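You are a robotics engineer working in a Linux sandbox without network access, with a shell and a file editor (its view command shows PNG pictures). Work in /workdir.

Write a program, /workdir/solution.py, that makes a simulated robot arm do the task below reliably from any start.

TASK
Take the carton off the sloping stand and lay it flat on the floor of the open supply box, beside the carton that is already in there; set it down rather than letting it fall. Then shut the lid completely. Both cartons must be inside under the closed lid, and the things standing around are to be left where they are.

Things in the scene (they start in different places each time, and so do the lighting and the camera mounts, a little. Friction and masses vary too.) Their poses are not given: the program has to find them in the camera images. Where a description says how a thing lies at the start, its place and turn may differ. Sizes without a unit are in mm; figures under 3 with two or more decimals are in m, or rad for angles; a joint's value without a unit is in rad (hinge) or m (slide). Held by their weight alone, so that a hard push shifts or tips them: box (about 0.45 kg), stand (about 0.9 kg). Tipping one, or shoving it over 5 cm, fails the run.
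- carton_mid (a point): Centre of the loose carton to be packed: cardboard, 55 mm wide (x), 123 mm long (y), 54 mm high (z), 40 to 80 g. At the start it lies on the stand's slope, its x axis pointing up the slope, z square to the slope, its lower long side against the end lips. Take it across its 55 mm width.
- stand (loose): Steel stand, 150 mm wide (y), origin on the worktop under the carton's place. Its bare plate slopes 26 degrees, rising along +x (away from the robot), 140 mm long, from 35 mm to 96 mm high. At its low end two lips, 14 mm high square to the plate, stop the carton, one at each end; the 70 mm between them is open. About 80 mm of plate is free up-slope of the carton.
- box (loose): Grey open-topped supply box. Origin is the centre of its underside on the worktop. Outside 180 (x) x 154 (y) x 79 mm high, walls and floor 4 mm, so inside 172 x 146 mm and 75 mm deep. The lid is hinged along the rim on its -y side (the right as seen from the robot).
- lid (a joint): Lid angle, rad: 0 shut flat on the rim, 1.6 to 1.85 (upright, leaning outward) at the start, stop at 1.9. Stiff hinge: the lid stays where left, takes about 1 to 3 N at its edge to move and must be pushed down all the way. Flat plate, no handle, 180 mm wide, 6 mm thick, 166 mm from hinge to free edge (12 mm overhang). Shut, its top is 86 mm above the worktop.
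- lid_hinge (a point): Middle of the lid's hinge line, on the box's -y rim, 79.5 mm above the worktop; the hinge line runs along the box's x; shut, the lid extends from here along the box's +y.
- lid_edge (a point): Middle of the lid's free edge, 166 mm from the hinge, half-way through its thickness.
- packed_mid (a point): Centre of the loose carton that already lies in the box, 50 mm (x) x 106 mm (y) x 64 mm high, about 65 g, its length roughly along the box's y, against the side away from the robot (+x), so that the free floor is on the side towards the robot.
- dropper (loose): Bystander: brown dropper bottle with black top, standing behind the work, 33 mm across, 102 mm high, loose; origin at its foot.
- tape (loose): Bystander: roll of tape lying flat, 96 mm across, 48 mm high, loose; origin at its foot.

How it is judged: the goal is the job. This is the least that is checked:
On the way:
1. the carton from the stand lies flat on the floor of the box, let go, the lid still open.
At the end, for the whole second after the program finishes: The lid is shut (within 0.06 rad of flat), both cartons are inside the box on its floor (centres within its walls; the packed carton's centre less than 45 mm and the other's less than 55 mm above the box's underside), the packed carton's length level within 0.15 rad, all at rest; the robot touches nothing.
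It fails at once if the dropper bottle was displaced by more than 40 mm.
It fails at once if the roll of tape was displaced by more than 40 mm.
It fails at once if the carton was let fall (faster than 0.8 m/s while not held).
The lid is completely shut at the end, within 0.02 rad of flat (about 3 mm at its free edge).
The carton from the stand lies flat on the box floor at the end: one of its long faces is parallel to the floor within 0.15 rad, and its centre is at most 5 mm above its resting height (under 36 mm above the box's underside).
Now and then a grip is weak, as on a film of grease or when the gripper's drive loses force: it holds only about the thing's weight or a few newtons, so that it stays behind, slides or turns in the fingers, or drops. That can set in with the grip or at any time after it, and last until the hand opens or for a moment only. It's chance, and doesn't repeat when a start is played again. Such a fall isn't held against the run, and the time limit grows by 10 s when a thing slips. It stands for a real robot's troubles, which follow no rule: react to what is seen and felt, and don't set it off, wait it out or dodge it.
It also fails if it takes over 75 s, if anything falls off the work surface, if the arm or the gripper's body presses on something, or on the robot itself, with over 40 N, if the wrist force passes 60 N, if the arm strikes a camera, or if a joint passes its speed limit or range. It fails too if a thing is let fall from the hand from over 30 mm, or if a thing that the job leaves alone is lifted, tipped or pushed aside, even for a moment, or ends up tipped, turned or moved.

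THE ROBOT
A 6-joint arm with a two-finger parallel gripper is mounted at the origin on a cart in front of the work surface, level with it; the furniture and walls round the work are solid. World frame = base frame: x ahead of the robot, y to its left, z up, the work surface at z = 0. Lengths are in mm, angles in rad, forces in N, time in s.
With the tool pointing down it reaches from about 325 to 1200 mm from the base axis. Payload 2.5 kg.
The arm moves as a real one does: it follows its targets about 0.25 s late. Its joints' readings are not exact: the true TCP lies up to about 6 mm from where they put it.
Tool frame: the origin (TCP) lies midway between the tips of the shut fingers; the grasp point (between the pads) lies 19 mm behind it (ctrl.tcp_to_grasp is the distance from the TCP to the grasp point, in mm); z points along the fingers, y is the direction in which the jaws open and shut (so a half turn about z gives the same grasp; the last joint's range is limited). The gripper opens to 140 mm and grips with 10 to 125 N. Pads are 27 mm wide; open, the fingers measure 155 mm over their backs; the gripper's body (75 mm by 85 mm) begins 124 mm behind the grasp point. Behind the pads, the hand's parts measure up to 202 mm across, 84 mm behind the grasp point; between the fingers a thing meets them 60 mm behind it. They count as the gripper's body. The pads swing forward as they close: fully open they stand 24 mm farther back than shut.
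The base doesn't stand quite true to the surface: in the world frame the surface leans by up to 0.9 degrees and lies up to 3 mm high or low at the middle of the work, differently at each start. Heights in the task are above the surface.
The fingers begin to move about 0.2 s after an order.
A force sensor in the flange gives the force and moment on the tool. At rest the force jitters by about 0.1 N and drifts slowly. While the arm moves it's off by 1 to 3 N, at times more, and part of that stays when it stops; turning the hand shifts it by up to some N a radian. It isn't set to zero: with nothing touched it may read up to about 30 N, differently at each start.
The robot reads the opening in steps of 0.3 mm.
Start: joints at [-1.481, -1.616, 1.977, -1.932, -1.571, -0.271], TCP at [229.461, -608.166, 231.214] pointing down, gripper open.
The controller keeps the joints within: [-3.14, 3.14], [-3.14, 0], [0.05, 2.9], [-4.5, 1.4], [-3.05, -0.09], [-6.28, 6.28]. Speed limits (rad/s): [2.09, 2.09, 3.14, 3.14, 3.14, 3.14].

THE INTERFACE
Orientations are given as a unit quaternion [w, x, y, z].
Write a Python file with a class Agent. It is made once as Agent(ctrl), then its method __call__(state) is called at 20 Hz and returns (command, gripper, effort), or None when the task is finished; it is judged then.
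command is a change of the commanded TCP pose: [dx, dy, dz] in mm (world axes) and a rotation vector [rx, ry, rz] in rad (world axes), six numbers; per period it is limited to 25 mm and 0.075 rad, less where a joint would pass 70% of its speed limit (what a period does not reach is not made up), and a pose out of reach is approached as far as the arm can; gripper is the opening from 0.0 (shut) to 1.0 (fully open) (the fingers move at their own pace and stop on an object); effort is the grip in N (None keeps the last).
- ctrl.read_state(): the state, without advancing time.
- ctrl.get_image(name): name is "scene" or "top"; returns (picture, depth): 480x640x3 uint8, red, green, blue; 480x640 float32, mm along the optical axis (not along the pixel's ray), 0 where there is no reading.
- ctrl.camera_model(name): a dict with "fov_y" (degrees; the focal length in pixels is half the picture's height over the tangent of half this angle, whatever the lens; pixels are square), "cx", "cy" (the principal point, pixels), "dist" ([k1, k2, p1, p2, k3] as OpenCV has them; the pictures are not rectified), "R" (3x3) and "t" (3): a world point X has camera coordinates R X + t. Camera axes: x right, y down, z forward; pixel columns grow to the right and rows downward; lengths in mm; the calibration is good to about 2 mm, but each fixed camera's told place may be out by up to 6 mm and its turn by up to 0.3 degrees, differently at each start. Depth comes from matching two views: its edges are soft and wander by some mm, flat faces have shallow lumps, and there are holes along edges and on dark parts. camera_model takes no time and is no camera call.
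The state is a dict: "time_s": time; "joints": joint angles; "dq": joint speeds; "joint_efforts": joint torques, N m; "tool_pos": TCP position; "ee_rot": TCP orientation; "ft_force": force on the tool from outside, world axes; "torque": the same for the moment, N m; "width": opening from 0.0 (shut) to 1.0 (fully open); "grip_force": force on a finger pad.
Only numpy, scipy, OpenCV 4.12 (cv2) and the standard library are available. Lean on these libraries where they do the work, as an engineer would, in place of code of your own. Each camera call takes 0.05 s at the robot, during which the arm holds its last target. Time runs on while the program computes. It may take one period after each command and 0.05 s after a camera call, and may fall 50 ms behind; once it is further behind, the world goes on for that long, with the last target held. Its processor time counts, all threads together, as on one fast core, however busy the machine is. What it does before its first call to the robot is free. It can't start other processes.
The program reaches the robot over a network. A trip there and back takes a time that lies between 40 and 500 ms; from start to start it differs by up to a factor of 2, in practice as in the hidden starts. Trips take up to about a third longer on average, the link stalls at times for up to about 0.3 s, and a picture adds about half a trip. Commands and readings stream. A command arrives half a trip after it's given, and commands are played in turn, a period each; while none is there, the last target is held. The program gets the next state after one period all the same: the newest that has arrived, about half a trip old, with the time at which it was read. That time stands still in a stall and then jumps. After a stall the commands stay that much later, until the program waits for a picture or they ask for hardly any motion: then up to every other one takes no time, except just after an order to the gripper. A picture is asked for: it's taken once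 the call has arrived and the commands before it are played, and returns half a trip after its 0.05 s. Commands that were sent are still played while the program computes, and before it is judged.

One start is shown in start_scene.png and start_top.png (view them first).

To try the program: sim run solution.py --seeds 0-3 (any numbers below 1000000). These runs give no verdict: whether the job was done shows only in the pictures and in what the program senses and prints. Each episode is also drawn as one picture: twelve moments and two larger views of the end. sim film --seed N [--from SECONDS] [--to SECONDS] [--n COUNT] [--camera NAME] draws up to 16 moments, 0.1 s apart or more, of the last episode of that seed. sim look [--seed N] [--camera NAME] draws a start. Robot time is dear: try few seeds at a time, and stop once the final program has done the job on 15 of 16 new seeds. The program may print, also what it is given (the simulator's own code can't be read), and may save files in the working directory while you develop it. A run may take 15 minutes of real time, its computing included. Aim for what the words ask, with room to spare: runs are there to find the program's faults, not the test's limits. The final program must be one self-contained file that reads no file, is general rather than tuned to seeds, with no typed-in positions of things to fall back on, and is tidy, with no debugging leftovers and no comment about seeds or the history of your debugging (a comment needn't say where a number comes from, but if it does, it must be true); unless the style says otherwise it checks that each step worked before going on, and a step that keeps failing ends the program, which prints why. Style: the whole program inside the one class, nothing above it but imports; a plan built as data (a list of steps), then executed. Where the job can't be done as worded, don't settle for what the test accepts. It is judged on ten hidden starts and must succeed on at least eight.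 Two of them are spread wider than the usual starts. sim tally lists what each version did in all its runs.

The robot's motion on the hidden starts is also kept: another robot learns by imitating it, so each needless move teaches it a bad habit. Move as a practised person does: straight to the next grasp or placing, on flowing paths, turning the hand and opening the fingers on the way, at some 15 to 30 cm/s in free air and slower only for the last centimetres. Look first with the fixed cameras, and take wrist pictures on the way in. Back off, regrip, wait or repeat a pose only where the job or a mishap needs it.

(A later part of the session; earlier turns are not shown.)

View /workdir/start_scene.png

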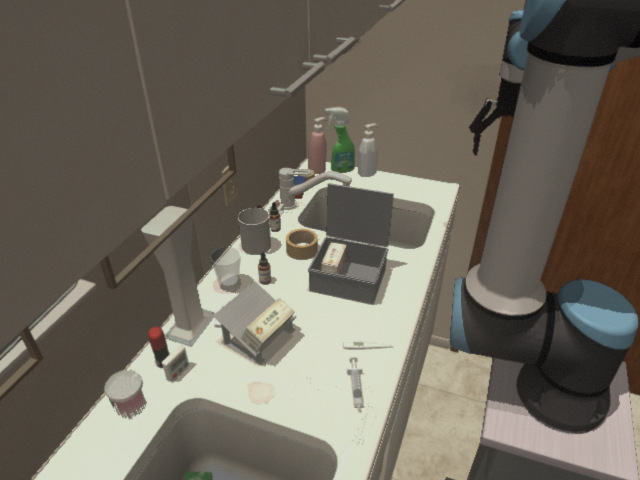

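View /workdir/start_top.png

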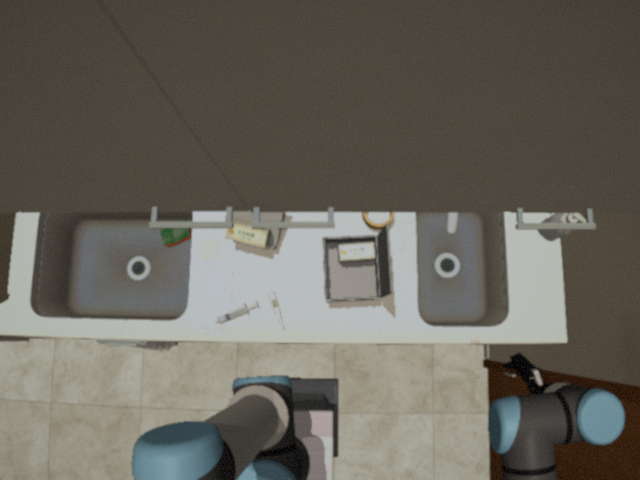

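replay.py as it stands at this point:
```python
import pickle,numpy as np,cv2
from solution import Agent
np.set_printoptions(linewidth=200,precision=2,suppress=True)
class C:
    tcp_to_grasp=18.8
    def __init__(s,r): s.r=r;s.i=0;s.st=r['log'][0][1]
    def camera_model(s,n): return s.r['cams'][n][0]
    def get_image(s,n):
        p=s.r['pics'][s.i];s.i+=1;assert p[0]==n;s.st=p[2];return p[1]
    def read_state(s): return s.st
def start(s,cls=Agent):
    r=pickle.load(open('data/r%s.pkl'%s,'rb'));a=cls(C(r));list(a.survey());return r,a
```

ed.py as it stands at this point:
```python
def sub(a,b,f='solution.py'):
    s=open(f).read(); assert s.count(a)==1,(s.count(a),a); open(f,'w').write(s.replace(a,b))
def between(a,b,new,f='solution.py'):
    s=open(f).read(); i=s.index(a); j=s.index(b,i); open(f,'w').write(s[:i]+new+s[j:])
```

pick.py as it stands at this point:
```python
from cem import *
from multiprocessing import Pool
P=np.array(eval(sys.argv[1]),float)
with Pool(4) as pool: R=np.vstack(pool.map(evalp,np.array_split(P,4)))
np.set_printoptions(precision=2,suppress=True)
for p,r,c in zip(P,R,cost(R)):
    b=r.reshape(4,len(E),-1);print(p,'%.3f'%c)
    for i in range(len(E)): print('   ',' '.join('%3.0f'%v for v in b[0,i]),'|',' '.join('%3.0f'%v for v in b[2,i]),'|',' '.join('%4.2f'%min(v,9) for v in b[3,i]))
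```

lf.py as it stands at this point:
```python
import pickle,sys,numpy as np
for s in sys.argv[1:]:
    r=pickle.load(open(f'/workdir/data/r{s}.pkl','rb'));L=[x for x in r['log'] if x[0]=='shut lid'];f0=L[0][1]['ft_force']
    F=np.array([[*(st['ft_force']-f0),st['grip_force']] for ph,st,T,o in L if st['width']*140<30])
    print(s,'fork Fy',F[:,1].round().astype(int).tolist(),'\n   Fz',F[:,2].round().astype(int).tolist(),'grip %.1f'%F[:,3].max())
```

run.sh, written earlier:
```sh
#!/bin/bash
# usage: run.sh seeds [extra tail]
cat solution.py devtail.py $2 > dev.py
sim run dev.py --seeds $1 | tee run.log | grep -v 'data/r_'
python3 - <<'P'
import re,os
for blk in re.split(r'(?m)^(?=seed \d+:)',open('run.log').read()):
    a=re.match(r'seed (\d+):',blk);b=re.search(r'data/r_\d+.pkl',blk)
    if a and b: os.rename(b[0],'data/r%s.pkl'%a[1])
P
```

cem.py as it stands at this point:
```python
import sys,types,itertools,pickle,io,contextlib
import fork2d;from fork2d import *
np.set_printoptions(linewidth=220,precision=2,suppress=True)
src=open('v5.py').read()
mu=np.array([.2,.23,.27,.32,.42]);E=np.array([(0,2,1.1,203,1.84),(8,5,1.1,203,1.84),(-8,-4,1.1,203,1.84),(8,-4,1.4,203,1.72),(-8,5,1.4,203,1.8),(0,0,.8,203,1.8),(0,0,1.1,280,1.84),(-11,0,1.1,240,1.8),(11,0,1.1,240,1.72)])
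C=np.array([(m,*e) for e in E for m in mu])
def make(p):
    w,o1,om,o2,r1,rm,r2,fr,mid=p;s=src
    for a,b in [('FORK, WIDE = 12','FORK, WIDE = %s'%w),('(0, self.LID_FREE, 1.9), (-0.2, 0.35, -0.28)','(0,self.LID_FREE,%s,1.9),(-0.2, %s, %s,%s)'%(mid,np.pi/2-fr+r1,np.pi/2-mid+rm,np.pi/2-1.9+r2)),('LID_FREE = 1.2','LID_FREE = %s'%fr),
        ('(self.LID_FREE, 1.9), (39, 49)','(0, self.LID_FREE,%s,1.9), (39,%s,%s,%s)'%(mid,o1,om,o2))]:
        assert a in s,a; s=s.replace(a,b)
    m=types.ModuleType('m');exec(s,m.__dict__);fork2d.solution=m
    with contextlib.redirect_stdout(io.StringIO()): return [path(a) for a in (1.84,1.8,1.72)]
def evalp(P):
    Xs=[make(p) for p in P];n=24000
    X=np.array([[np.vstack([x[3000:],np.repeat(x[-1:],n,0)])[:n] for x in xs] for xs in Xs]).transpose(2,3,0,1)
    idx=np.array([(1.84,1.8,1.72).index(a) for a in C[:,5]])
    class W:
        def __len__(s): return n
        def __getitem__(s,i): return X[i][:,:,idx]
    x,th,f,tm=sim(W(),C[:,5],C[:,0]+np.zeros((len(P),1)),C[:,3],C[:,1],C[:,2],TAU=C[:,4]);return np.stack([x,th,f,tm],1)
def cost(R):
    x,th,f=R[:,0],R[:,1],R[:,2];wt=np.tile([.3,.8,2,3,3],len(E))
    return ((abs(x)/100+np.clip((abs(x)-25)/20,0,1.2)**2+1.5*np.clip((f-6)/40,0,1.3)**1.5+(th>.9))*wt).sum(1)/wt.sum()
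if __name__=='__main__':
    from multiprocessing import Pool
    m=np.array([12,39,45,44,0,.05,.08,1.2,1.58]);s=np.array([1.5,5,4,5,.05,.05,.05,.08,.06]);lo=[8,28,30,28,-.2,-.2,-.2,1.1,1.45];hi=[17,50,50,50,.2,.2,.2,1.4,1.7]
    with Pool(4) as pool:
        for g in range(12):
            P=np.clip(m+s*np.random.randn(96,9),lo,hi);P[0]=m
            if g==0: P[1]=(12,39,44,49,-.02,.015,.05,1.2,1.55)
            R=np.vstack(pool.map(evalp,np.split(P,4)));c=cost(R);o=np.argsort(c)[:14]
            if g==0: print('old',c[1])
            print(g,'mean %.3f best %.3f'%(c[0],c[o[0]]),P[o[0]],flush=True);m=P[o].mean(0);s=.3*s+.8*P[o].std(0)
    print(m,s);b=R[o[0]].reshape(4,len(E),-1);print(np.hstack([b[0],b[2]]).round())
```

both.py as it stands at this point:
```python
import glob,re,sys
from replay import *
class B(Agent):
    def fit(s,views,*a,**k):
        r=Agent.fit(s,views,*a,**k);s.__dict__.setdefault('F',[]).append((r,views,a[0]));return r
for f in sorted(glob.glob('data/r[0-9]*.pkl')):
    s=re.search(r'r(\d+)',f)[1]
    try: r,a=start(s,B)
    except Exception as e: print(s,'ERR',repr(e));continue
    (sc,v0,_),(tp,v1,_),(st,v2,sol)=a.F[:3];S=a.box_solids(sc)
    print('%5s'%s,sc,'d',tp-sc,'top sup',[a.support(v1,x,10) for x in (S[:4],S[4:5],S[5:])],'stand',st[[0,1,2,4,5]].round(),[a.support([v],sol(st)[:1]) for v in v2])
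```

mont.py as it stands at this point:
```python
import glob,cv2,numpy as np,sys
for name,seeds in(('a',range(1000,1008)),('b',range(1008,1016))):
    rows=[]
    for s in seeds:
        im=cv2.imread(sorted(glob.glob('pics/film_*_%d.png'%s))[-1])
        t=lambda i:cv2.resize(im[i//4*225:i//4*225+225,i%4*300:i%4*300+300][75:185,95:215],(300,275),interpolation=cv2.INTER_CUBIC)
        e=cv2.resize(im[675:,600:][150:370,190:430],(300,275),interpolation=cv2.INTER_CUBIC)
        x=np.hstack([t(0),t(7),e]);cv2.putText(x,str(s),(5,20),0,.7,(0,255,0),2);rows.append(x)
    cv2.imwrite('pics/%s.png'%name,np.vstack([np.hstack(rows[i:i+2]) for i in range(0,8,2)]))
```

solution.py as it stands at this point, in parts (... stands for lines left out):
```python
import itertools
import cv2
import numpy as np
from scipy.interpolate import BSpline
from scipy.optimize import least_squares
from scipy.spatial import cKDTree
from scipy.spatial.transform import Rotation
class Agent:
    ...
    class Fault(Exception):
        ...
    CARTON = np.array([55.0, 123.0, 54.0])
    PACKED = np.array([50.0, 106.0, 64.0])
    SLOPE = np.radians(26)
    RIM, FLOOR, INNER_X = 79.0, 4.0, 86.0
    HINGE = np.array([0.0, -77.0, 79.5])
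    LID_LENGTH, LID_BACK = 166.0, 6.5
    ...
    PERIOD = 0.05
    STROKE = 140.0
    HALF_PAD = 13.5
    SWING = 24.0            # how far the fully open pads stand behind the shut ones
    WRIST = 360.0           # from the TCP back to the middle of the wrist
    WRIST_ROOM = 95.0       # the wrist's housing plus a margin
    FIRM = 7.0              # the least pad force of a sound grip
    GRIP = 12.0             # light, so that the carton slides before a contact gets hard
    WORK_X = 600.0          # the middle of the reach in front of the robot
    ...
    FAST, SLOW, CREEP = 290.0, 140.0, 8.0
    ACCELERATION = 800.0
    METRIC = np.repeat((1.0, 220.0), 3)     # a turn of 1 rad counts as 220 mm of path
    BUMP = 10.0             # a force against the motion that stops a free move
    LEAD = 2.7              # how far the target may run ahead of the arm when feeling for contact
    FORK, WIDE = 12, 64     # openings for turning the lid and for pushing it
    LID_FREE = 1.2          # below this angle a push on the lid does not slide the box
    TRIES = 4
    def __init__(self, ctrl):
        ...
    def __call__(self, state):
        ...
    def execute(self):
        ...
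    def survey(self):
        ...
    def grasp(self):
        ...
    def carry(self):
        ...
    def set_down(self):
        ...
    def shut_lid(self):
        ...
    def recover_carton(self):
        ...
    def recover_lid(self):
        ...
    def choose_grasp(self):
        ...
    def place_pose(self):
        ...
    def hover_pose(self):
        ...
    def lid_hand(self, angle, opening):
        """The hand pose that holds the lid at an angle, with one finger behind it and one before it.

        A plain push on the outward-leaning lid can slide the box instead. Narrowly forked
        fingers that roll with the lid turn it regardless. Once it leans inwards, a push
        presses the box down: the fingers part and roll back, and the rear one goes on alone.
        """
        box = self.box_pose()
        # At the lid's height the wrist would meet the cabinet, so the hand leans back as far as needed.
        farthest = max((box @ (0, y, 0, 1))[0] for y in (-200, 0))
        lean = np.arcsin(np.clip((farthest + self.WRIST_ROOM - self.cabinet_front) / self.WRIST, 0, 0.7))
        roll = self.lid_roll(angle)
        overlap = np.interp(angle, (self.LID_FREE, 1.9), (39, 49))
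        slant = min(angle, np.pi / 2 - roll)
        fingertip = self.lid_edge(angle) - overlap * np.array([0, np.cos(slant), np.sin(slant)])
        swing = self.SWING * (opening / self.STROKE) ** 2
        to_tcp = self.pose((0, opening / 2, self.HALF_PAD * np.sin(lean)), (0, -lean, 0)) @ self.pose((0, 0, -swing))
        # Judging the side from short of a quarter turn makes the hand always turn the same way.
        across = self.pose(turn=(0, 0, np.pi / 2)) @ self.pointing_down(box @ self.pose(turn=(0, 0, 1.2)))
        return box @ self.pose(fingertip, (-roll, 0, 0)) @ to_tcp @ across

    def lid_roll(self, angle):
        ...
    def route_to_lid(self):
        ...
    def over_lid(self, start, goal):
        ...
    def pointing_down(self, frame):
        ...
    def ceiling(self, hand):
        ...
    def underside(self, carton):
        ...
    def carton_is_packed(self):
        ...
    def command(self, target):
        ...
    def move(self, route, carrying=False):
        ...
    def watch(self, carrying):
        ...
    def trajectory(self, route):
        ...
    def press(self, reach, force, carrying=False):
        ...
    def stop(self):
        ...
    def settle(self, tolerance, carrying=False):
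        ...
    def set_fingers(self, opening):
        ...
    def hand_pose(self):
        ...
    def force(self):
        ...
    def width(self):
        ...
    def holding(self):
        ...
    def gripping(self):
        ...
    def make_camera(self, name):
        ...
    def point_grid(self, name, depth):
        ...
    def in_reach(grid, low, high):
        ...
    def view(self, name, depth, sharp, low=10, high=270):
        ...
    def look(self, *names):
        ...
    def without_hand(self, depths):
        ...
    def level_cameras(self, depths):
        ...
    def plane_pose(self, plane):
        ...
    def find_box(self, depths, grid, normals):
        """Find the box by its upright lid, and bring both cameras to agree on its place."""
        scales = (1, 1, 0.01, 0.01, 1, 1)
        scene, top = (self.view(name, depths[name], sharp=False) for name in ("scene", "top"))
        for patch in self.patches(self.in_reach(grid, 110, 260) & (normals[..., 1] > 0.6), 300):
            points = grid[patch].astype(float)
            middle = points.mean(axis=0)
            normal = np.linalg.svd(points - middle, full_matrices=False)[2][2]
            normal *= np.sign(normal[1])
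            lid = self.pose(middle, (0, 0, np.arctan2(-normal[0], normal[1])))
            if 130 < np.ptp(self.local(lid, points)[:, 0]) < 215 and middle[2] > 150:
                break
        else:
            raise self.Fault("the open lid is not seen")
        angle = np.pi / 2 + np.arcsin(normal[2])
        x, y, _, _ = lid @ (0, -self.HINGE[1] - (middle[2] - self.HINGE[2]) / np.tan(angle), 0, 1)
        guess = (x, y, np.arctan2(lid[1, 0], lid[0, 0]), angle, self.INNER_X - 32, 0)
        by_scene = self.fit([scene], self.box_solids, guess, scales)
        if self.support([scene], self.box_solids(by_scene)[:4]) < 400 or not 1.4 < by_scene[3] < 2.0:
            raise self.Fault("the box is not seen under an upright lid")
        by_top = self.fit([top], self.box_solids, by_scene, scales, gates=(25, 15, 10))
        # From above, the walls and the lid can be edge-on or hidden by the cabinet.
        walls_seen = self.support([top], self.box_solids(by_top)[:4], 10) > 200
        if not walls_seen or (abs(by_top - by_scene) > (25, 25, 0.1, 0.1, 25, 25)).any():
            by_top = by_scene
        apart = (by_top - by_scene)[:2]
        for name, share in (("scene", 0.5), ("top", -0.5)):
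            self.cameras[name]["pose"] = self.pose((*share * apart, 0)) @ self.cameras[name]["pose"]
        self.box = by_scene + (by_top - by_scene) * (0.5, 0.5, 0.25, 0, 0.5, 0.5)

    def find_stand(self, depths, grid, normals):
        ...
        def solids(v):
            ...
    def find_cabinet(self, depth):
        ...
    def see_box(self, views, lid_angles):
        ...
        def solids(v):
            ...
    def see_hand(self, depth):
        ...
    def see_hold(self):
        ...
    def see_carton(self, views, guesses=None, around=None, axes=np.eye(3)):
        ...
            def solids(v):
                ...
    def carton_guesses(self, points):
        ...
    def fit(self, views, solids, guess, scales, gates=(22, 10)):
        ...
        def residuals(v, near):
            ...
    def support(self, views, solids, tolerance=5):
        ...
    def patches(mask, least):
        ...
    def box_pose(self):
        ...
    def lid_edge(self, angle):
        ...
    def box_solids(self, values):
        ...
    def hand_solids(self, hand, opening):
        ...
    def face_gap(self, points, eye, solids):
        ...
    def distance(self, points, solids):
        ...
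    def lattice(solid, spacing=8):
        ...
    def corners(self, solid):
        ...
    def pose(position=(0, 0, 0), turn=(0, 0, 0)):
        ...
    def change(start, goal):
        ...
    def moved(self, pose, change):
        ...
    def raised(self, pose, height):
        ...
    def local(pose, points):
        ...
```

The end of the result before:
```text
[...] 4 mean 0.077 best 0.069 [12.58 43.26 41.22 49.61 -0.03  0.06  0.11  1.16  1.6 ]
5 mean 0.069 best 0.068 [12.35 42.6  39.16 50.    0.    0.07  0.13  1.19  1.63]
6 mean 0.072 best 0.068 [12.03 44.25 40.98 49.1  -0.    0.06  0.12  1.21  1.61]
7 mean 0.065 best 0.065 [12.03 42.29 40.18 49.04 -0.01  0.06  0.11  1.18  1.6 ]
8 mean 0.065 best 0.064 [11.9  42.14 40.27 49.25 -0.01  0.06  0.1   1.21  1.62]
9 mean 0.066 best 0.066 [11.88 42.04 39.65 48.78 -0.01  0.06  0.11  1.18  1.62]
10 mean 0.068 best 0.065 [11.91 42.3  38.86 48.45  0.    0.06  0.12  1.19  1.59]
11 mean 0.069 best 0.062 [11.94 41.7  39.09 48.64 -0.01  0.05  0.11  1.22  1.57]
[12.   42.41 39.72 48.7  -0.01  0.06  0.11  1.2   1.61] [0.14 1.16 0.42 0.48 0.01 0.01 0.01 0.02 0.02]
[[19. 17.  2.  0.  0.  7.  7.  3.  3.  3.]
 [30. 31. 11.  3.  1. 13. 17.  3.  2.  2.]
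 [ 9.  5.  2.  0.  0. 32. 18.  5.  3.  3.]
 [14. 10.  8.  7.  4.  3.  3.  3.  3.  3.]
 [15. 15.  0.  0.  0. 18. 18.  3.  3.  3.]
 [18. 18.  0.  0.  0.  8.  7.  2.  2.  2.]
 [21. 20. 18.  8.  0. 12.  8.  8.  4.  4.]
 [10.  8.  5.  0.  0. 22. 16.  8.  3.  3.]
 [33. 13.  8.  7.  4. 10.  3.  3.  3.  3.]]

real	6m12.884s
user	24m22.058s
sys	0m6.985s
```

```bash
cd /workdir && cat > t2.py <<'E'
from replay import *
import matplotlib
E
cat > t2.py <<'E'
from replay import *
import sys
class B(Agent):
    def fit(s,views,*a,**k):
        r=Agent.fit(s,views,*a,**k);s.__dict__.setdefault('F',[]).append((r,views,a[0]));return r
ims=[]
for s in sys.argv[1:]:
    r,a=start(s,B);(sc,v0,_),(tp,v1,_)=a.F[:2];print(s,v1[0][1],[a.support(v1,[x],10) for x in a.box_solids(tp)],[a.support(v0,[x],10) for x in a.box_solids(sc)])
    P=a.pose((*sc[:2],0),(0,0,sc[2]));im=np.full((450,900,3),255,np.uint8)
    for v,c in((v0,(255,0,0)),(v1,(0,0,255))):
        q=a.local(P,v[0][0]);q=q[(abs(q[:,1])<50)&(abs(q[:,0])<140)]
        for x,y,z in q: cv2.circle(im,(int(450+3*x),int(440-3*z)),1,c,-1)
    for x in(-90,-86,86,90): cv2.line(im,(450+3*x,440),(450+3*x,440-3*79),(0,160,0))
    ims.append(im)
cv2.imwrite('pics/a.png',np.vstack(ims))
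E
python3 t2.py 2006 17 1008
```

View /workdir/pics/a.png

```text
2006 [ 403.44 -158.56 1451.02] [np.int64(17), np.int64(33), np.int64(224), np.int64(0), np.int64(0), np.int64(686)] [np.int64(1380), np.int64(1156), np.int64(422), np.int64(488), np.int64(3300), np.int64(693)]
17 [ 379.61 -141.47 1436.81] [np.int64(1), np.int64(116), np.int64(12), np.int64(8), np.int64(849), np.int64(652)] [np.int64(1421), np.int64(1032), np.int64(343), np.int64(139), np.int64(3388), np.int64(783)]
1008 [ 394.15 -153.21 1459.03] [np.int64(4), np.int64(487), np.int64(385), np.int64(12), np.int64(1712), np.int64(495)] [np.int64(1199), np.int64(855), np.int64(275), np.int64(524), np.int64(3190), np.int64(643)]
```

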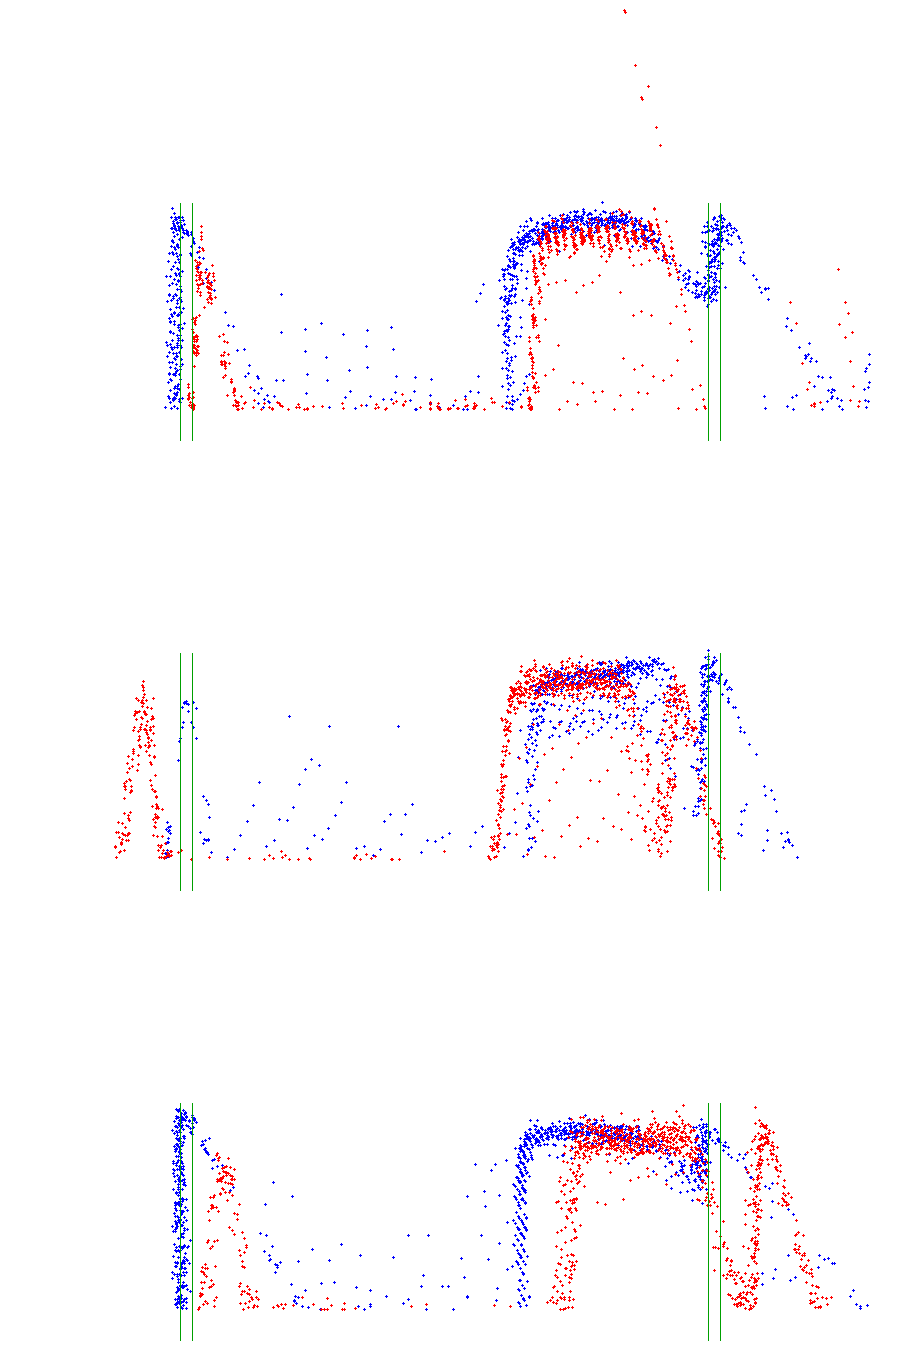

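```bash
cd /workdir && python3 - <<'E'
from ed import *
between("        # From above, the walls","            by_top = by_scene",'''        # From above, the walls and the lid can be edge-on or hidden by the cabinet.
        if (abs(by_top - by_scene) > (25, 25, 0.1, 0.1, 14, 25)).any():
''')
sub("(-0.2, 0.35, -0.28)","(-0.2, 0.36, -0.22)")
sub("np.interp(angle, (self.LID_FREE, 1.9), (39, 49))","np.interp(angle, (1.6, 1.9), (40, 49))")
E
python3 - <<'E'
import glob,re,sys
sys.path.insert(0,'/workdir')
from replay import *
for f in sorted(glob.glob('data/r[0-9]*.pkl')):
    s=re.search(r'r(\d+)',f)[1];r,a=start(s);d=r['marks'][0][2]
    print(s,(a.box-d['box'][:6]).round(2),(a.carton-d['carton'])[:3,3].round(1))
E
sed -i 's/1.84,1.8,1.72/1.84,1.76,1.62/g; s/,1.72)/,1.62)/g; s/,1.8)/,1.76)/g' cem.py; grep -n "1\.62" cem.py | cut -c1-150; OMP_NUM_THREADS=1 python3 pick.py "[(12,40,40,49,-.01,.06,.11,1.2,1.6),(12,39,44,49,-.02,.015,.05,1.2,1.55),(12,42,40,49,-.01,.06,.11,1.2,1.6),(12,40,40,49,.02,.07,.11,1.2,1.6)]"
```

```text
0 [-0.63  0.53  0.    0.01 -0.41  2.7 ] [-1.3  0.5 -0.7]
1 [-0.57  0.04 -0.   -0.01  0.25 -4.47] [0.2 0.1 0.1]
10 [ 0.71  0.13  0.    0.   -0.18 -3.79] [ 0.1 -0.6  0.2]
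1007 [ 0.    0.02  0.   -0.    0.   -0.15] [ 0.  0. -0.]
1008 [-0.03 -0.01  0.    0.    0.5   3.18] [ 0. -0.  0.]
1015 [-0.08 -0.03  0.    0.    0.1   0.24] [ 0.  -0.1 -0. ]
11 [-0.07 -0.1  -0.    0.    0.45  2.48] [-0. -0. -0.]
12 [ 0.    0.03  0.   -0.    0.   -0.09] [-0.1  0.   0. ]
13 [-0.09 -0.14 -0.   -0.    0.99  0.31] [-0.  -0.1  0. ]
14 [ 0.04  0.13 -0.   -0.    0.21 -4.71] [-0.1 -0.1 -0. ]
15 [-0.14 -0.12  0.   -0.   -0.41  2.82] [1.8 0.  0.9]
17 [ 0.88  0.02  0.    0.   -1.14 -0.55] [-0.8  0.4 -0.5]
19 [-0.05 -0.05  0.   -0.   -0.02  0.25] [-0.1  0.2  0. ]
2 [-0.58 -0.19  0.    0.    0.29 -2.07] [ 0.4 -0.   0.2]
20 [-1.53 -0.47  0.   -0.    0.33 -0.72] [-0.6  0.7 -0.4]
2006 [  7.48  -4.08  -0.01   1.54 -11.84  -2.89] [ 2.3 -3.4 -0.7]
21 [ 0.12 -0.11 -0.   -0.01 -0.29 -7.68] [0.1 0.1 0.1]
22 [ 0.56 -0.02  0.   -0.    0.32  0.35] [0.5 0.1 0.3]
23 [-0.07  0.2   0.   -0.    0.04 -0.45] [ 0.4 -0.1  0.1]
25 [ 0.02 -0.07 -0.    0.   -0.11  1.09] [-0.  -0.1 -0. ]
26 [ 0.07  0.12  0.    0.   -0.14 -2.41] [ 0.1 -0.1 -0. ]
27 [ 0.16  0.    0.    0.   -0.12 -1.25] [-0.2 -0.1 -0.1]
28 [ 0.03  0.07 -0.    0.    0.29  2.02] [-0.1  0.2 -0.1]
3 [ 0.02  0.05 -0.   -0.    0.76  3.44] [-0.1  0.1 -0.1]
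30 [ 0.01 -0.   -0.    0.    0.05 -0.45] [ 0. -0.  0.]
4 [ 0.01 -0.01  0.   -0.   -0.09 -0.26] [-0.  0. -0.]
5 [-0.22  0.04 -0.    0.01  0.42  5.23] [-0.2 -0.  -0.1]
6 [-0.12 -0.03  0.   -0.   -0.47 -0.86] [-0.2 -0.4 -0.1]
7 [ 0.22 -0.05  0.    0.   -1.3   1.28] [0.3 0.5 0.2]
8 [-0.01 -0.01 -0.    0.    0.04  1.27] [-0. -0. -0.]
9 [-0.05 -0.05  0.   -0.   -0.34  0.07] [ 0.   0.  -0.1]
5:mu=np.array([.2,.23,.27,.32,.42]);E=np.array([(0,2,1.1,203,1.84),(8,5,1.1,203,1.84),(-8,-4,1.1,203,1.84),(8,-4,1.4,203,1.62),(-8,5,1.4,203,1.76),(0,
13:    with contextlib.redirect_stdout(io.StringIO()): return [path(a) for a in (1.84,1.76,1.62)]
17:    idx=np.array([(1.84,1.76,1.62).index(a) for a in C[:,5]])
[12.   40.   40.   49.   -0.01  0.06  0.11  1.2   1.6 ] 0.056
     19  17   2   0   0 |   6   7   3   3   3 | 0.08 0.10 0.00 0.01 0.01
     30  31  13   5   3 |  12  16   3   2   2 | 0.07 0.03 0.01 0.10 0.34
      8   5   1  -0  -0 |  29  14   4   3   3 | 0.00 0.00 0.00 0.00 0.00
     10   9   7   6   4 |   3   3   3   3   3 | 0.00 0.00 0.00 0.00 0.02
     16   4   0   0   0 |  22   3   3   3   3 | 0.00 0.00 0.00 0.00 0.00
     19   8   0   0   0 |   9   2   2   2   2 | 0.00 0.00 0.00 0.00 0.00
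     22  20  18   7   3 |  11   7   7   4   4 | 0.11 0.12 0.13 0.00 0.19
     10   8   5   0   0 |  24  16   4   3   3 | 0.00 0.00 0.00 0.00 0.00
     11   8   7   6   4 |   3   3   3   3   3 | 0.00 0.00 0.00 0.00 0.02
[12.   39.   44.   49.   -0.02  0.01  0.05  1.2   1.55] 0.110
     24  24  13   2   1 |  15  14   3   3   2 | 0.01 0.02 0.00 0.02 0.06
     35  35  25  20   8 |  23  24   3   3   3 | 0.03 0.01 0.01 0.10 0.81
     14  11   4  -0   0 |  13  11   3   3   3 | 0.00 0.00 0.00 0.00 0.00
     14  12  11  10   9 |   3   3   3   3   3 | 0.00 0.00 0.00 0.01 0.11
     19   5   2   1   0 |  35   3   3   3   3 | 0.00 0.00 0.00 0.00 0.00
     23  11   7   3   0 |  11   2   2   2   2 | 0.00 0.00 0.00 0.00 0.00
     25  23  23  14  12 |  16  16  16   4   4 | 0.02 0.03 0.03 0.03 0.77
     14  13   5   0   0 |  34  17   3   3   3 | 0.00 0.00 0.00 0.00 0.00
     20  14  11  11  10 |   3   3   3   3   3 | 0.00 0.00 0.00 0.01 0.10
[12.   42.   40.   49.   -0.01  0.06  0.11  1.2   1.6 ] 0.055
     19  17   2   0   0 |   7   7   3   3   3 | 0.07 0.08 0.00 0.00 0.00
     30  30  10   3   2 |  14  16   3   2   2 | 0.05 0.00 0.01 0.07 0.27
      8   6   1  -0  -0 |  30  14   4   3   3 | 0.00 0.00 0.00 0.00 0.00
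     11  10   8   7   4 |   3   3   3   3   3 | 0.00 0.00 0.00 0.00 0.01
     16   4   0   0   0 |  24   3   3   3   3 | 0.00 0.00 0.00 0.00 0.00
     18   9   0   0   0 |  10   2   2   2   2 | 0.00 0.00 0.00 0.00 0.00
     21  20  18   8   0 |  11   7   7   4   4 | 0.10 0.11 0.12 0.00 0.00
     11   9   5   0   0 |  26  17   4   3   3 | 0.00 0.00 0.00 0.00 0.00
     12   9   7   6   4 |   3   3   3   3   3 | 0.00 0.00 0.00 0.00 0.01
[12.   40.   40.   49.    0.02  0.07  0.11  1.2   1.6 ] 0.056
     16  15   2   0   0 |   7   7   3   3   3 | 0.07 0.10 0.00 0.00 0.00
     27  28  13   3   0 |  13  17   3   2   2 | 0.09 0.05 0.01 0.06 0.06
      7   3   0  -0  -0 |  36  15   6   5   5 | 0.00 0.00 0.00 0.00 0.00
     10   9   8   6   4 |   3   3   3   3   3 | 0.00 0.00 0.00 0.00 0.01
     14   5  -0   0   0 |  27   3   3   3   3 | 0.00 0.00 0.00 0.00 0.00
     16   8   1   0   0 |  10   2   2   2   2 | 0.00 0.00 0.00 0.00 0.00
     18  17  15   7   3 |  10   9   8   4   4 | 0.09 0.09 0.11 0.00 0.25
      9   7   3  -0   0 |  30  20   6   3   3 | 0.00 0.00 0.00 0.00 0.00
     11   8   7   6   5 |   3   3   3   3   3 | 0.00 0.00 0.00 0.00 0.01
```

```bash
cd /workdir && ./run.sh 2006,1008,2005,2004 | grep -v drawn; python3 chk.py 2006 1008 2005 2004; python3 lf.py 2006 1008 2005 2004
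```

```text
seed 2006: ran (20.17 s, 0.22 s of it while the program computed)
  peaks (forces smoothed over 0.04 s; joint_speed as a share of its limit): {'wrist_N': 16.58, 'joint_speed': 0.41}
  printed:
    Done: carton packed, lid seen at 0.002 rad, box shifted by about 0 mm.
seed 1008: ran (18.58 s, 0.21 s of it while the program computed)
  peaks (forces smoothed over 0.04 s; joint_speed as a share of its limit): {'wrist_N': 26.82, 'joint_speed': 0.4}
  printed:
    Done: carton packed, lid seen at -0.004 rad, box shifted by about 18 mm.
seed 2005: ran (18.97 s, 0.27 s of it while the program computed)
  peaks (forces smoothed over 0.04 s; joint_speed as a share of its limit): {'wrist_N': 21.81, 'joint_speed': 0.4}
  printed:
    Done: carton packed, lid seen at -0.012 rad, box shifted by about 6 mm.
seed 2004: ran (18.24 s, 0.23 s of it while the program computed)
  peaks (forces smoothed over 0.04 s; joint_speed as a share of its limit): {'wrist_N': 30.31, 'joint_speed': 0.39}
  printed:
    Done: carton packed, lid seen at -0.015 rad, box shifted by about 7 mm.
4 run
2006 {'cab': 41, 'lid_sur': 416, 'lid_gra': 56, 'lid_car': 49, 'rim': 22, 'lid_set': 36, 'lid_over': 21} peak {'survey': 1, 'grasp': 3, 'carry': 3, 'set down': 7, 'shut lid': 18}
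   box [ 598.7 -102.5] moved [0. 0.] 0.000 lid 1.61 -> 0.002 hold [ -1.4  -7.7 -15.6] lidz -5.7 [('survey', 0.4), ('grasp', 5.5), ('carry', 7.9), ('set down', 10.7), ('shut lid', 18.6)]
   placed [-33.3   1.8  32.6] tilt -0.02 0.04 floor tcp 19.9 pred 15.4
1008 {'cab': 52, 'lid_sur': 182, 'lid_gra': 47, 'lid_car': 78, 'rim': 22, 'lid_set': 53, 'lid_over': 24} peak {'survey': 1, 'grasp': 3, 'carry': 3, 'set down': 27, 'shut lid': 25}
   box [ 468.7 -290.3] moved [ 5.9 16.8] 0.016 lid 1.82 -> -0.004 hold [ -0.9  -3.2 -14.3] lidz -0.1 [('survey', 0.4), ('grasp', 4.6), ('carry', 7.0), ('set down', 9.8), ('shut lid', 17.1)]
   placed [-29.3   2.8  33.3] tilt 0.00 0.08 floor tcp 20.2 pred 16.7
2005 {'cab': 42, 'lid_sur': 277, 'lid_gra': 56, 'lid_car': 96, 'rim': 23, 'lid_set': 69, 'lid_over': 24} peak {'survey': 0, 'grasp': 2, 'carry': 3, 'set down': 22, 'shut lid': 22}
   box [ 516.4 -187. ] moved [1.9 5.1] -0.008 lid 1.77 -> -0.012 hold [ 19.1  -4.7 -13.2] lidz -2.0 [('survey', 0.4), ('grasp', 4.9), ('carry', 7.3), ('set down', 10.1), ('shut lid', 17.5)]
   placed [-28.5   1.7  32.8] tilt -0.03 0.03 floor tcp 20.9 pred 17.8
2004 {'cab': 36, 'lid_sur': 163, 'lid_gra': 47, 'lid_car': 78, 'rim': 23, 'lid_set': 56, 'lid_over': 22} peak {'survey': 0, 'grasp': 3, 'carry': 2, 'set down': 34, 'shut lid': 26}
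   box [ 462. -291.] moved [-7.2  0.4] 0.005 lid 1.82 -> -0.015 hold [  2.   -0.7 -12.4] lidz -1.5 [('survey', 0.4), ('grasp', 4.5), ('carry', 6.8), ('set down', 9.5), ('shut lid', 16.8)]
   placed [-29.3   0.9  31.6] tilt 0.01 0.05 floor tcp 22.4 pred 18.6
2006 fork Fy [0, -2, -2, -1, -1, -2, -2, 0, 0, 0, -1, 0, -1, -1, -2, 0] 
   Fz [-1, 1, 0, 2, 2, 2, 1, 0, 1, 0, 2, 1, 1, 1, 1, 0] grip 0.9
1008 fork Fy [-1, -6, -2, -2, -3, -2, -2, -3, -2, -4, -2, -2, -1, -1, -1, -2, -1, 0, -1, 2, 0] 
   Fz [-2, 1, 1, 0, 1, -2, 8, 11, 8, 3, 1, 1, 0, 2, 1, 1, 2, 0, 1, 0, 1] grip 7.1
2005 fork Fy [-6, -3, -4, -3, -3, -3, -3, -3, -3, -3, -3, -2, 0, -2, -3, -2, -2, -2, 1, 1] 
   Fz [1, 1, 1, 1, 2, 2, 1, 2, 2, 2, 2, 1, 0, 0, 0, 0, 0, 1, 2, 1] grip 1.0
2004 fork Fy [1, -1, 0, -1, -2, -1, -2, -1, -1, 0, 0, 0, 1, 1, 0, 0, 1, 1, 0, 2] 
   Fz [-1, 0, 2, 2, 2, 2, 2, 2, 3, 2, 2, 2, 1, 2, 3, 2, 3, 2, 0, 0] grip 0.9
```

```bash
cd /workdir && awk 'length>120' solution.py; md5sum solution.py; sim run solution.py --seeds 3000-3007 | grep -v drawn
```

```text
ac184b2a2746c046147f1adc1b607ad3  solution.py
seed 3000: ran (19.56 s, 0.23 s of it while the program computed)
  peaks (forces smoothed over 0.04 s; joint_speed as a share of its limit): {'wrist_N': 25.96, 'joint_speed': 0.42}
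  printed:
    Done: carton packed, lid seen at -0.002 rad, box shifted by about 0 mm.
seed 3001: ran (18.71 s, 0.27 s of it while the program computed)
  peaks (forces smoothed over 0.04 s; joint_speed as a share of its limit): {'wrist_N': 23.67, 'joint_speed': 0.41}
  printed:
    Done: carton packed, lid seen at 0.003 rad, box shifted by about 16 mm.
seed 3002: ran (18.87 s, 0.23 s of it while the program computed)
  peaks (forces smoothed over 0.04 s; joint_speed as a share of its limit): {'wrist_N': 29.39, 'joint_speed': 0.4}
  printed:
    Done: carton packed, lid seen at 0.002 rad, box shifted by about 0 mm.
seed 3003: ran (20.02 s, 0.25 s of it while the program computed)
  peaks (forces smoothed over 0.04 s; joint_speed as a share of its limit): {'wrist_N': 27.29, 'joint_speed': 0.41}
  printed:
    Done: carton packed, lid seen at -0.001 rad, box shifted by about 0 mm.
seed 3004: ran (19.78 s, 0.18 s of it while the program computed)
  peaks (forces smoothed over 0.04 s; joint_speed as a share of its limit): {'wrist_N': 28.61, 'joint_speed': 0.39}
  printed:
    Done: carton packed, lid seen at 0.002 rad, box shifted by about 0 mm.
seed 3005: ran (19.69 s, 0.21 s of it while the program computed)
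  peaks (forces smoothed over 0.04 s; joint_speed as a share of its limit): {'wrist_N': 31.59, 'joint_speed': 0.4}
  printed:
    Done: carton packed, lid seen at -0.010 rad, box shifted by about 0 mm.
seed 3006: ran (19.94 s, 0.22 s of it while the program computed)
  peaks (forces smoothed over 0.04 s; joint_speed as a share of its limit): {'wrist_N': 21.18, 'joint_speed': 0.4}
  printed:
    Done: carton packed, lid seen at 0.004 rad, box shifted by about 0 mm.
seed 3007: ran (19.94 s, 0.26 s of it while the program computed)
  peaks (forces smoothed over 0.04 s; joint_speed as a share of its limit): {'wrist_N': 24.25, 'joint_speed': 0.4}
  printed:
    Done: carton packed, lid seen at -0.014 rad, box shifted by about 24 mm.
8 run
```

```bash
cd /workdir && sim run solution.py --seeds 3008-3015 | grep -v drawn; sim tally | tail -12; sed -i 's/range(1000,1008)/range(3000,3008)/; s/range(1008,1016)/range(3008,3016)/' mont.py; python3 mont.py
```

```text
seed 3008: ran (19.45 s, 0.24 s of it while the program computed)
  peaks (forces smoothed over 0.04 s; joint_speed as a share of its limit): {'wrist_N': 24.72, 'joint_speed': 0.39}
  printed:
    Done: carton packed, lid seen at -0.002 rad, box shifted by about 0 mm.
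seed 3009: ran (19.62 s, 0.26 s of it while the program computed)
  peaks (forces smoothed over 0.04 s; joint_speed as a share of its limit): {'wrist_N': 24.89, 'joint_speed': 0.39}
  printed:
    Done: carton packed, lid seen at -0.000 rad, box shifted by about 0 mm.
seed 3010: ran (20.95 s, 0.28 s of it while the program computed)
  peaks (forces smoothed over 0.04 s; joint_speed as a share of its limit): {'wrist_N': 18.71, 'joint_speed': 0.39}
  printed:
    Done: carton packed, lid seen at -0.003 rad, box shifted by about 0 mm.
seed 3011: ran (18.67 s, 0.24 s of it while the program computed)
  peaks (forces smoothed over 0.04 s; joint_speed as a share of its limit): {'wrist_N': 22.83, 'joint_speed': 0.41}
  printed:
    Done: carton packed, lid seen at -0.008 rad, box shifted by about 11 mm.
seed 3012: ran (19.34 s, 0.23 s of it while the program computed)
  peaks (forces smoothed over 0.04 s; joint_speed as a share of its limit): {'wrist_N': 23.72, 'joint_speed': 0.37}
  printed:
    Done: carton packed, lid seen at -0.001 rad, box shifted by about 0 mm.
seed 3013: ran (18.94 s, 0.24 s of it while the program computed)
  peaks (forces smoothed over 0.04 s; joint_speed as a share of its limit): {'wrist_N': 27.42, 'joint_speed': 0.38}
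  printed:
    Done: carton packed, lid seen at -0.016 rad, box shifted by about 0 mm.
seed 3014: ran (18.8 s, 0.26 s of it while the program computed)
  peaks (forces smoothed over 0.04 s; joint_speed as a share of its limit): {'wrist_N': 25.68, 'joint_speed': 0.38}
  printed:
    Done: carton packed, lid seen at -0.008 rad, box shifted by about 0 mm.
seed 3015: ran (18.81 s, 0.22 s of it while the program computed)
  peaks (forces smoothed over 0.04 s; joint_speed as a share of its limit): {'wrist_N': 30.67, 'joint_speed': 0.38}
  printed:
    Done: carton packed, lid seen at -0.005 rad, box shifted by about 0 mm.
8 run
version 12, solution.py: 16 runs, on seeds 1000-1015; peak wrist force 32 N, highest fall 0 mm, largest shift of a thing to be left alone 2 mm
version 13, dev.py: 1 runs, on seeds 1008; peak wrist force 23 N, highest fall 0 mm, largest shift of a thing to be left alone 2 mm
version 14, dev.py: 4 runs, on seeds 10,25,1008,1015; peak wrist force 60 N, highest fall 0 mm, largest shift of a thing to be left alone 0 mm
version 15, dev.py: 3 runs, on seeds 4,10,1008; peak wrist force 27 N, highest fall 0 mm, largest shift of a thing to be left alone 0 mm
version 16, dev.py: 3 runs, on seeds 3,1007-1008; peak wrist force 55 N, highest fall 0 mm, largest shift of a thing to be left alone 0 mm
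version 17, dev.py: 3 runs, on seeds 10,1007-1008; peak wrist force 27 N, highest fall 0 mm, largest shift of a thing to be left alone 0 mm
version 18, dev.py: 1 runs, on seeds 25; peak wrist force 22 N, highest fall 0 mm, largest shift of a thing to be left alone 0 mm
version 19, dev.py: 1 runs, on seeds 30; peak wrist force 31 N, highest fall 21 mm, largest shift of a thing to be left alone 0 mm
version 20, solution.py: 8 runs, on seeds 2000-2007; peak wrist force 62 N, highest fall 0 mm, largest shift of a thing to be left alone 7 mm
version 21, dev.py: 1 runs, on seeds 2006; peak wrist force 4 N, highest fall 0 mm, largest shift of a thing to be left alone 0 mm
version 22, dev.py: 4 runs, on seeds 1008,2004-2006; peak wrist force 30 N, highest fall 0 mm, largest shift of a thing to be left alone 0 mm
version 23, solution.py as it stands: 16 runs, on seeds 3000-3015; peak wrist force 32 N, highest fall 0 mm, largest shift of a thing to be left alone 0 mm
```

View /workdir/pics/a.png

View /workdir/pics/b.png

```bash
cd /workdir && md5sum solution.py; grep -nE "seed|print\(|open\(|debug" solution.py
```

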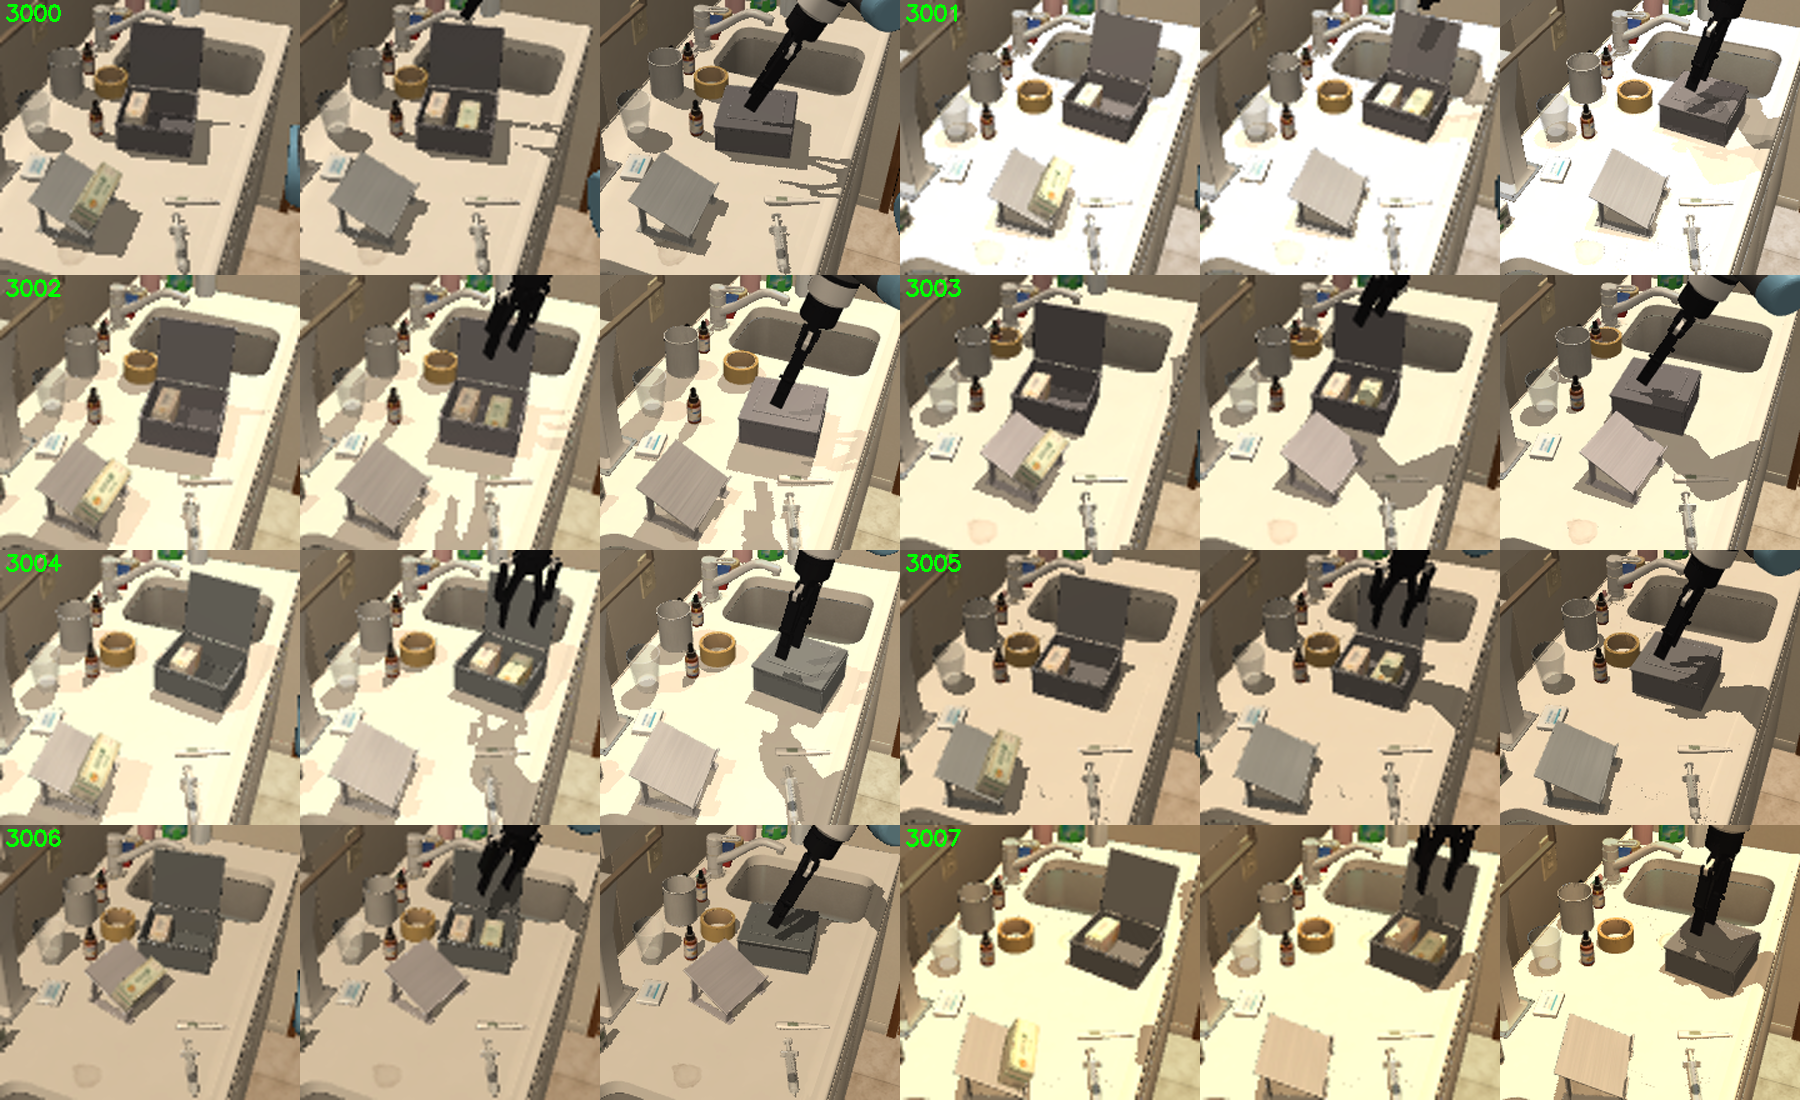

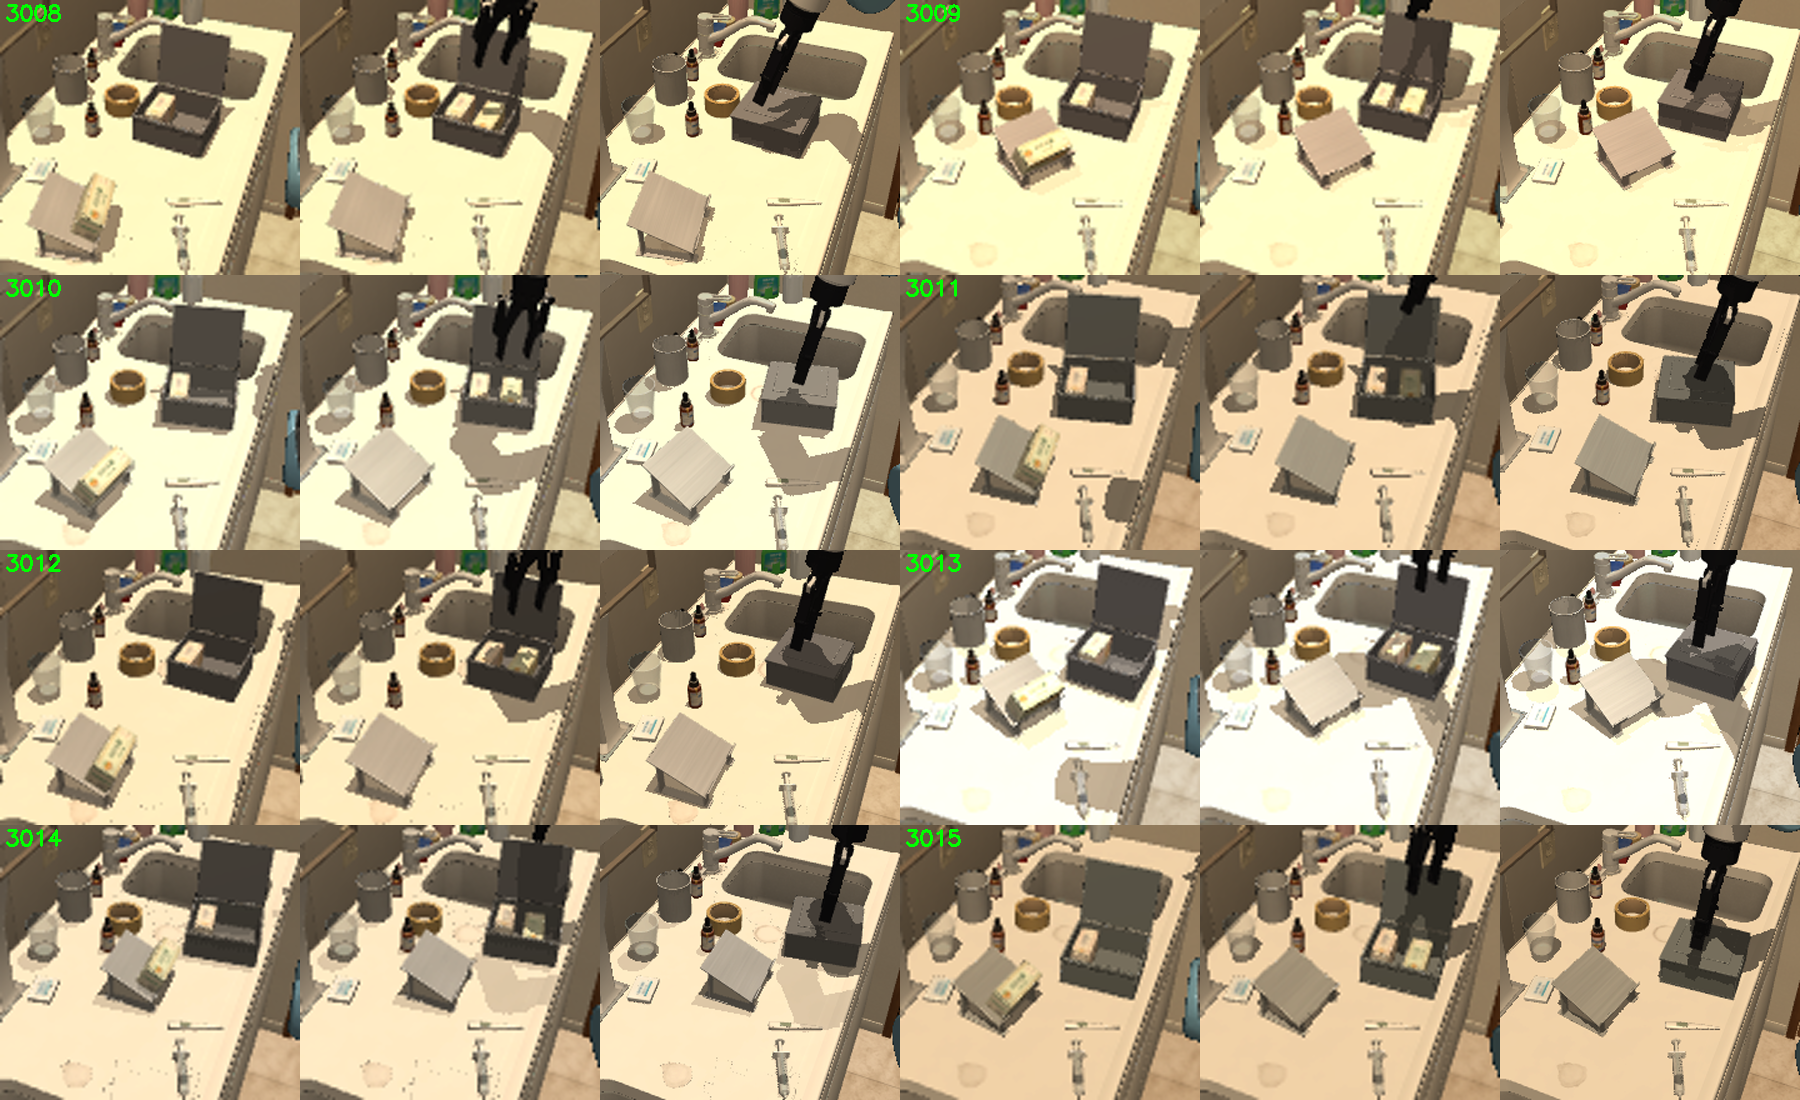

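```text
ac184b2a2746c046147f1adc1b607ad3  solution.py
91:                print(f"{self.state['time_s']:.1f} s, step '{name}': {fault}")
93:                    print(f"Giving up: step '{name}' failed {self.TRIES} times.")
96:        print(f"Done: carton packed, lid seen at {self.box[3]:.3f} rad, box shifted by about {shift:.0f} mm.")
```

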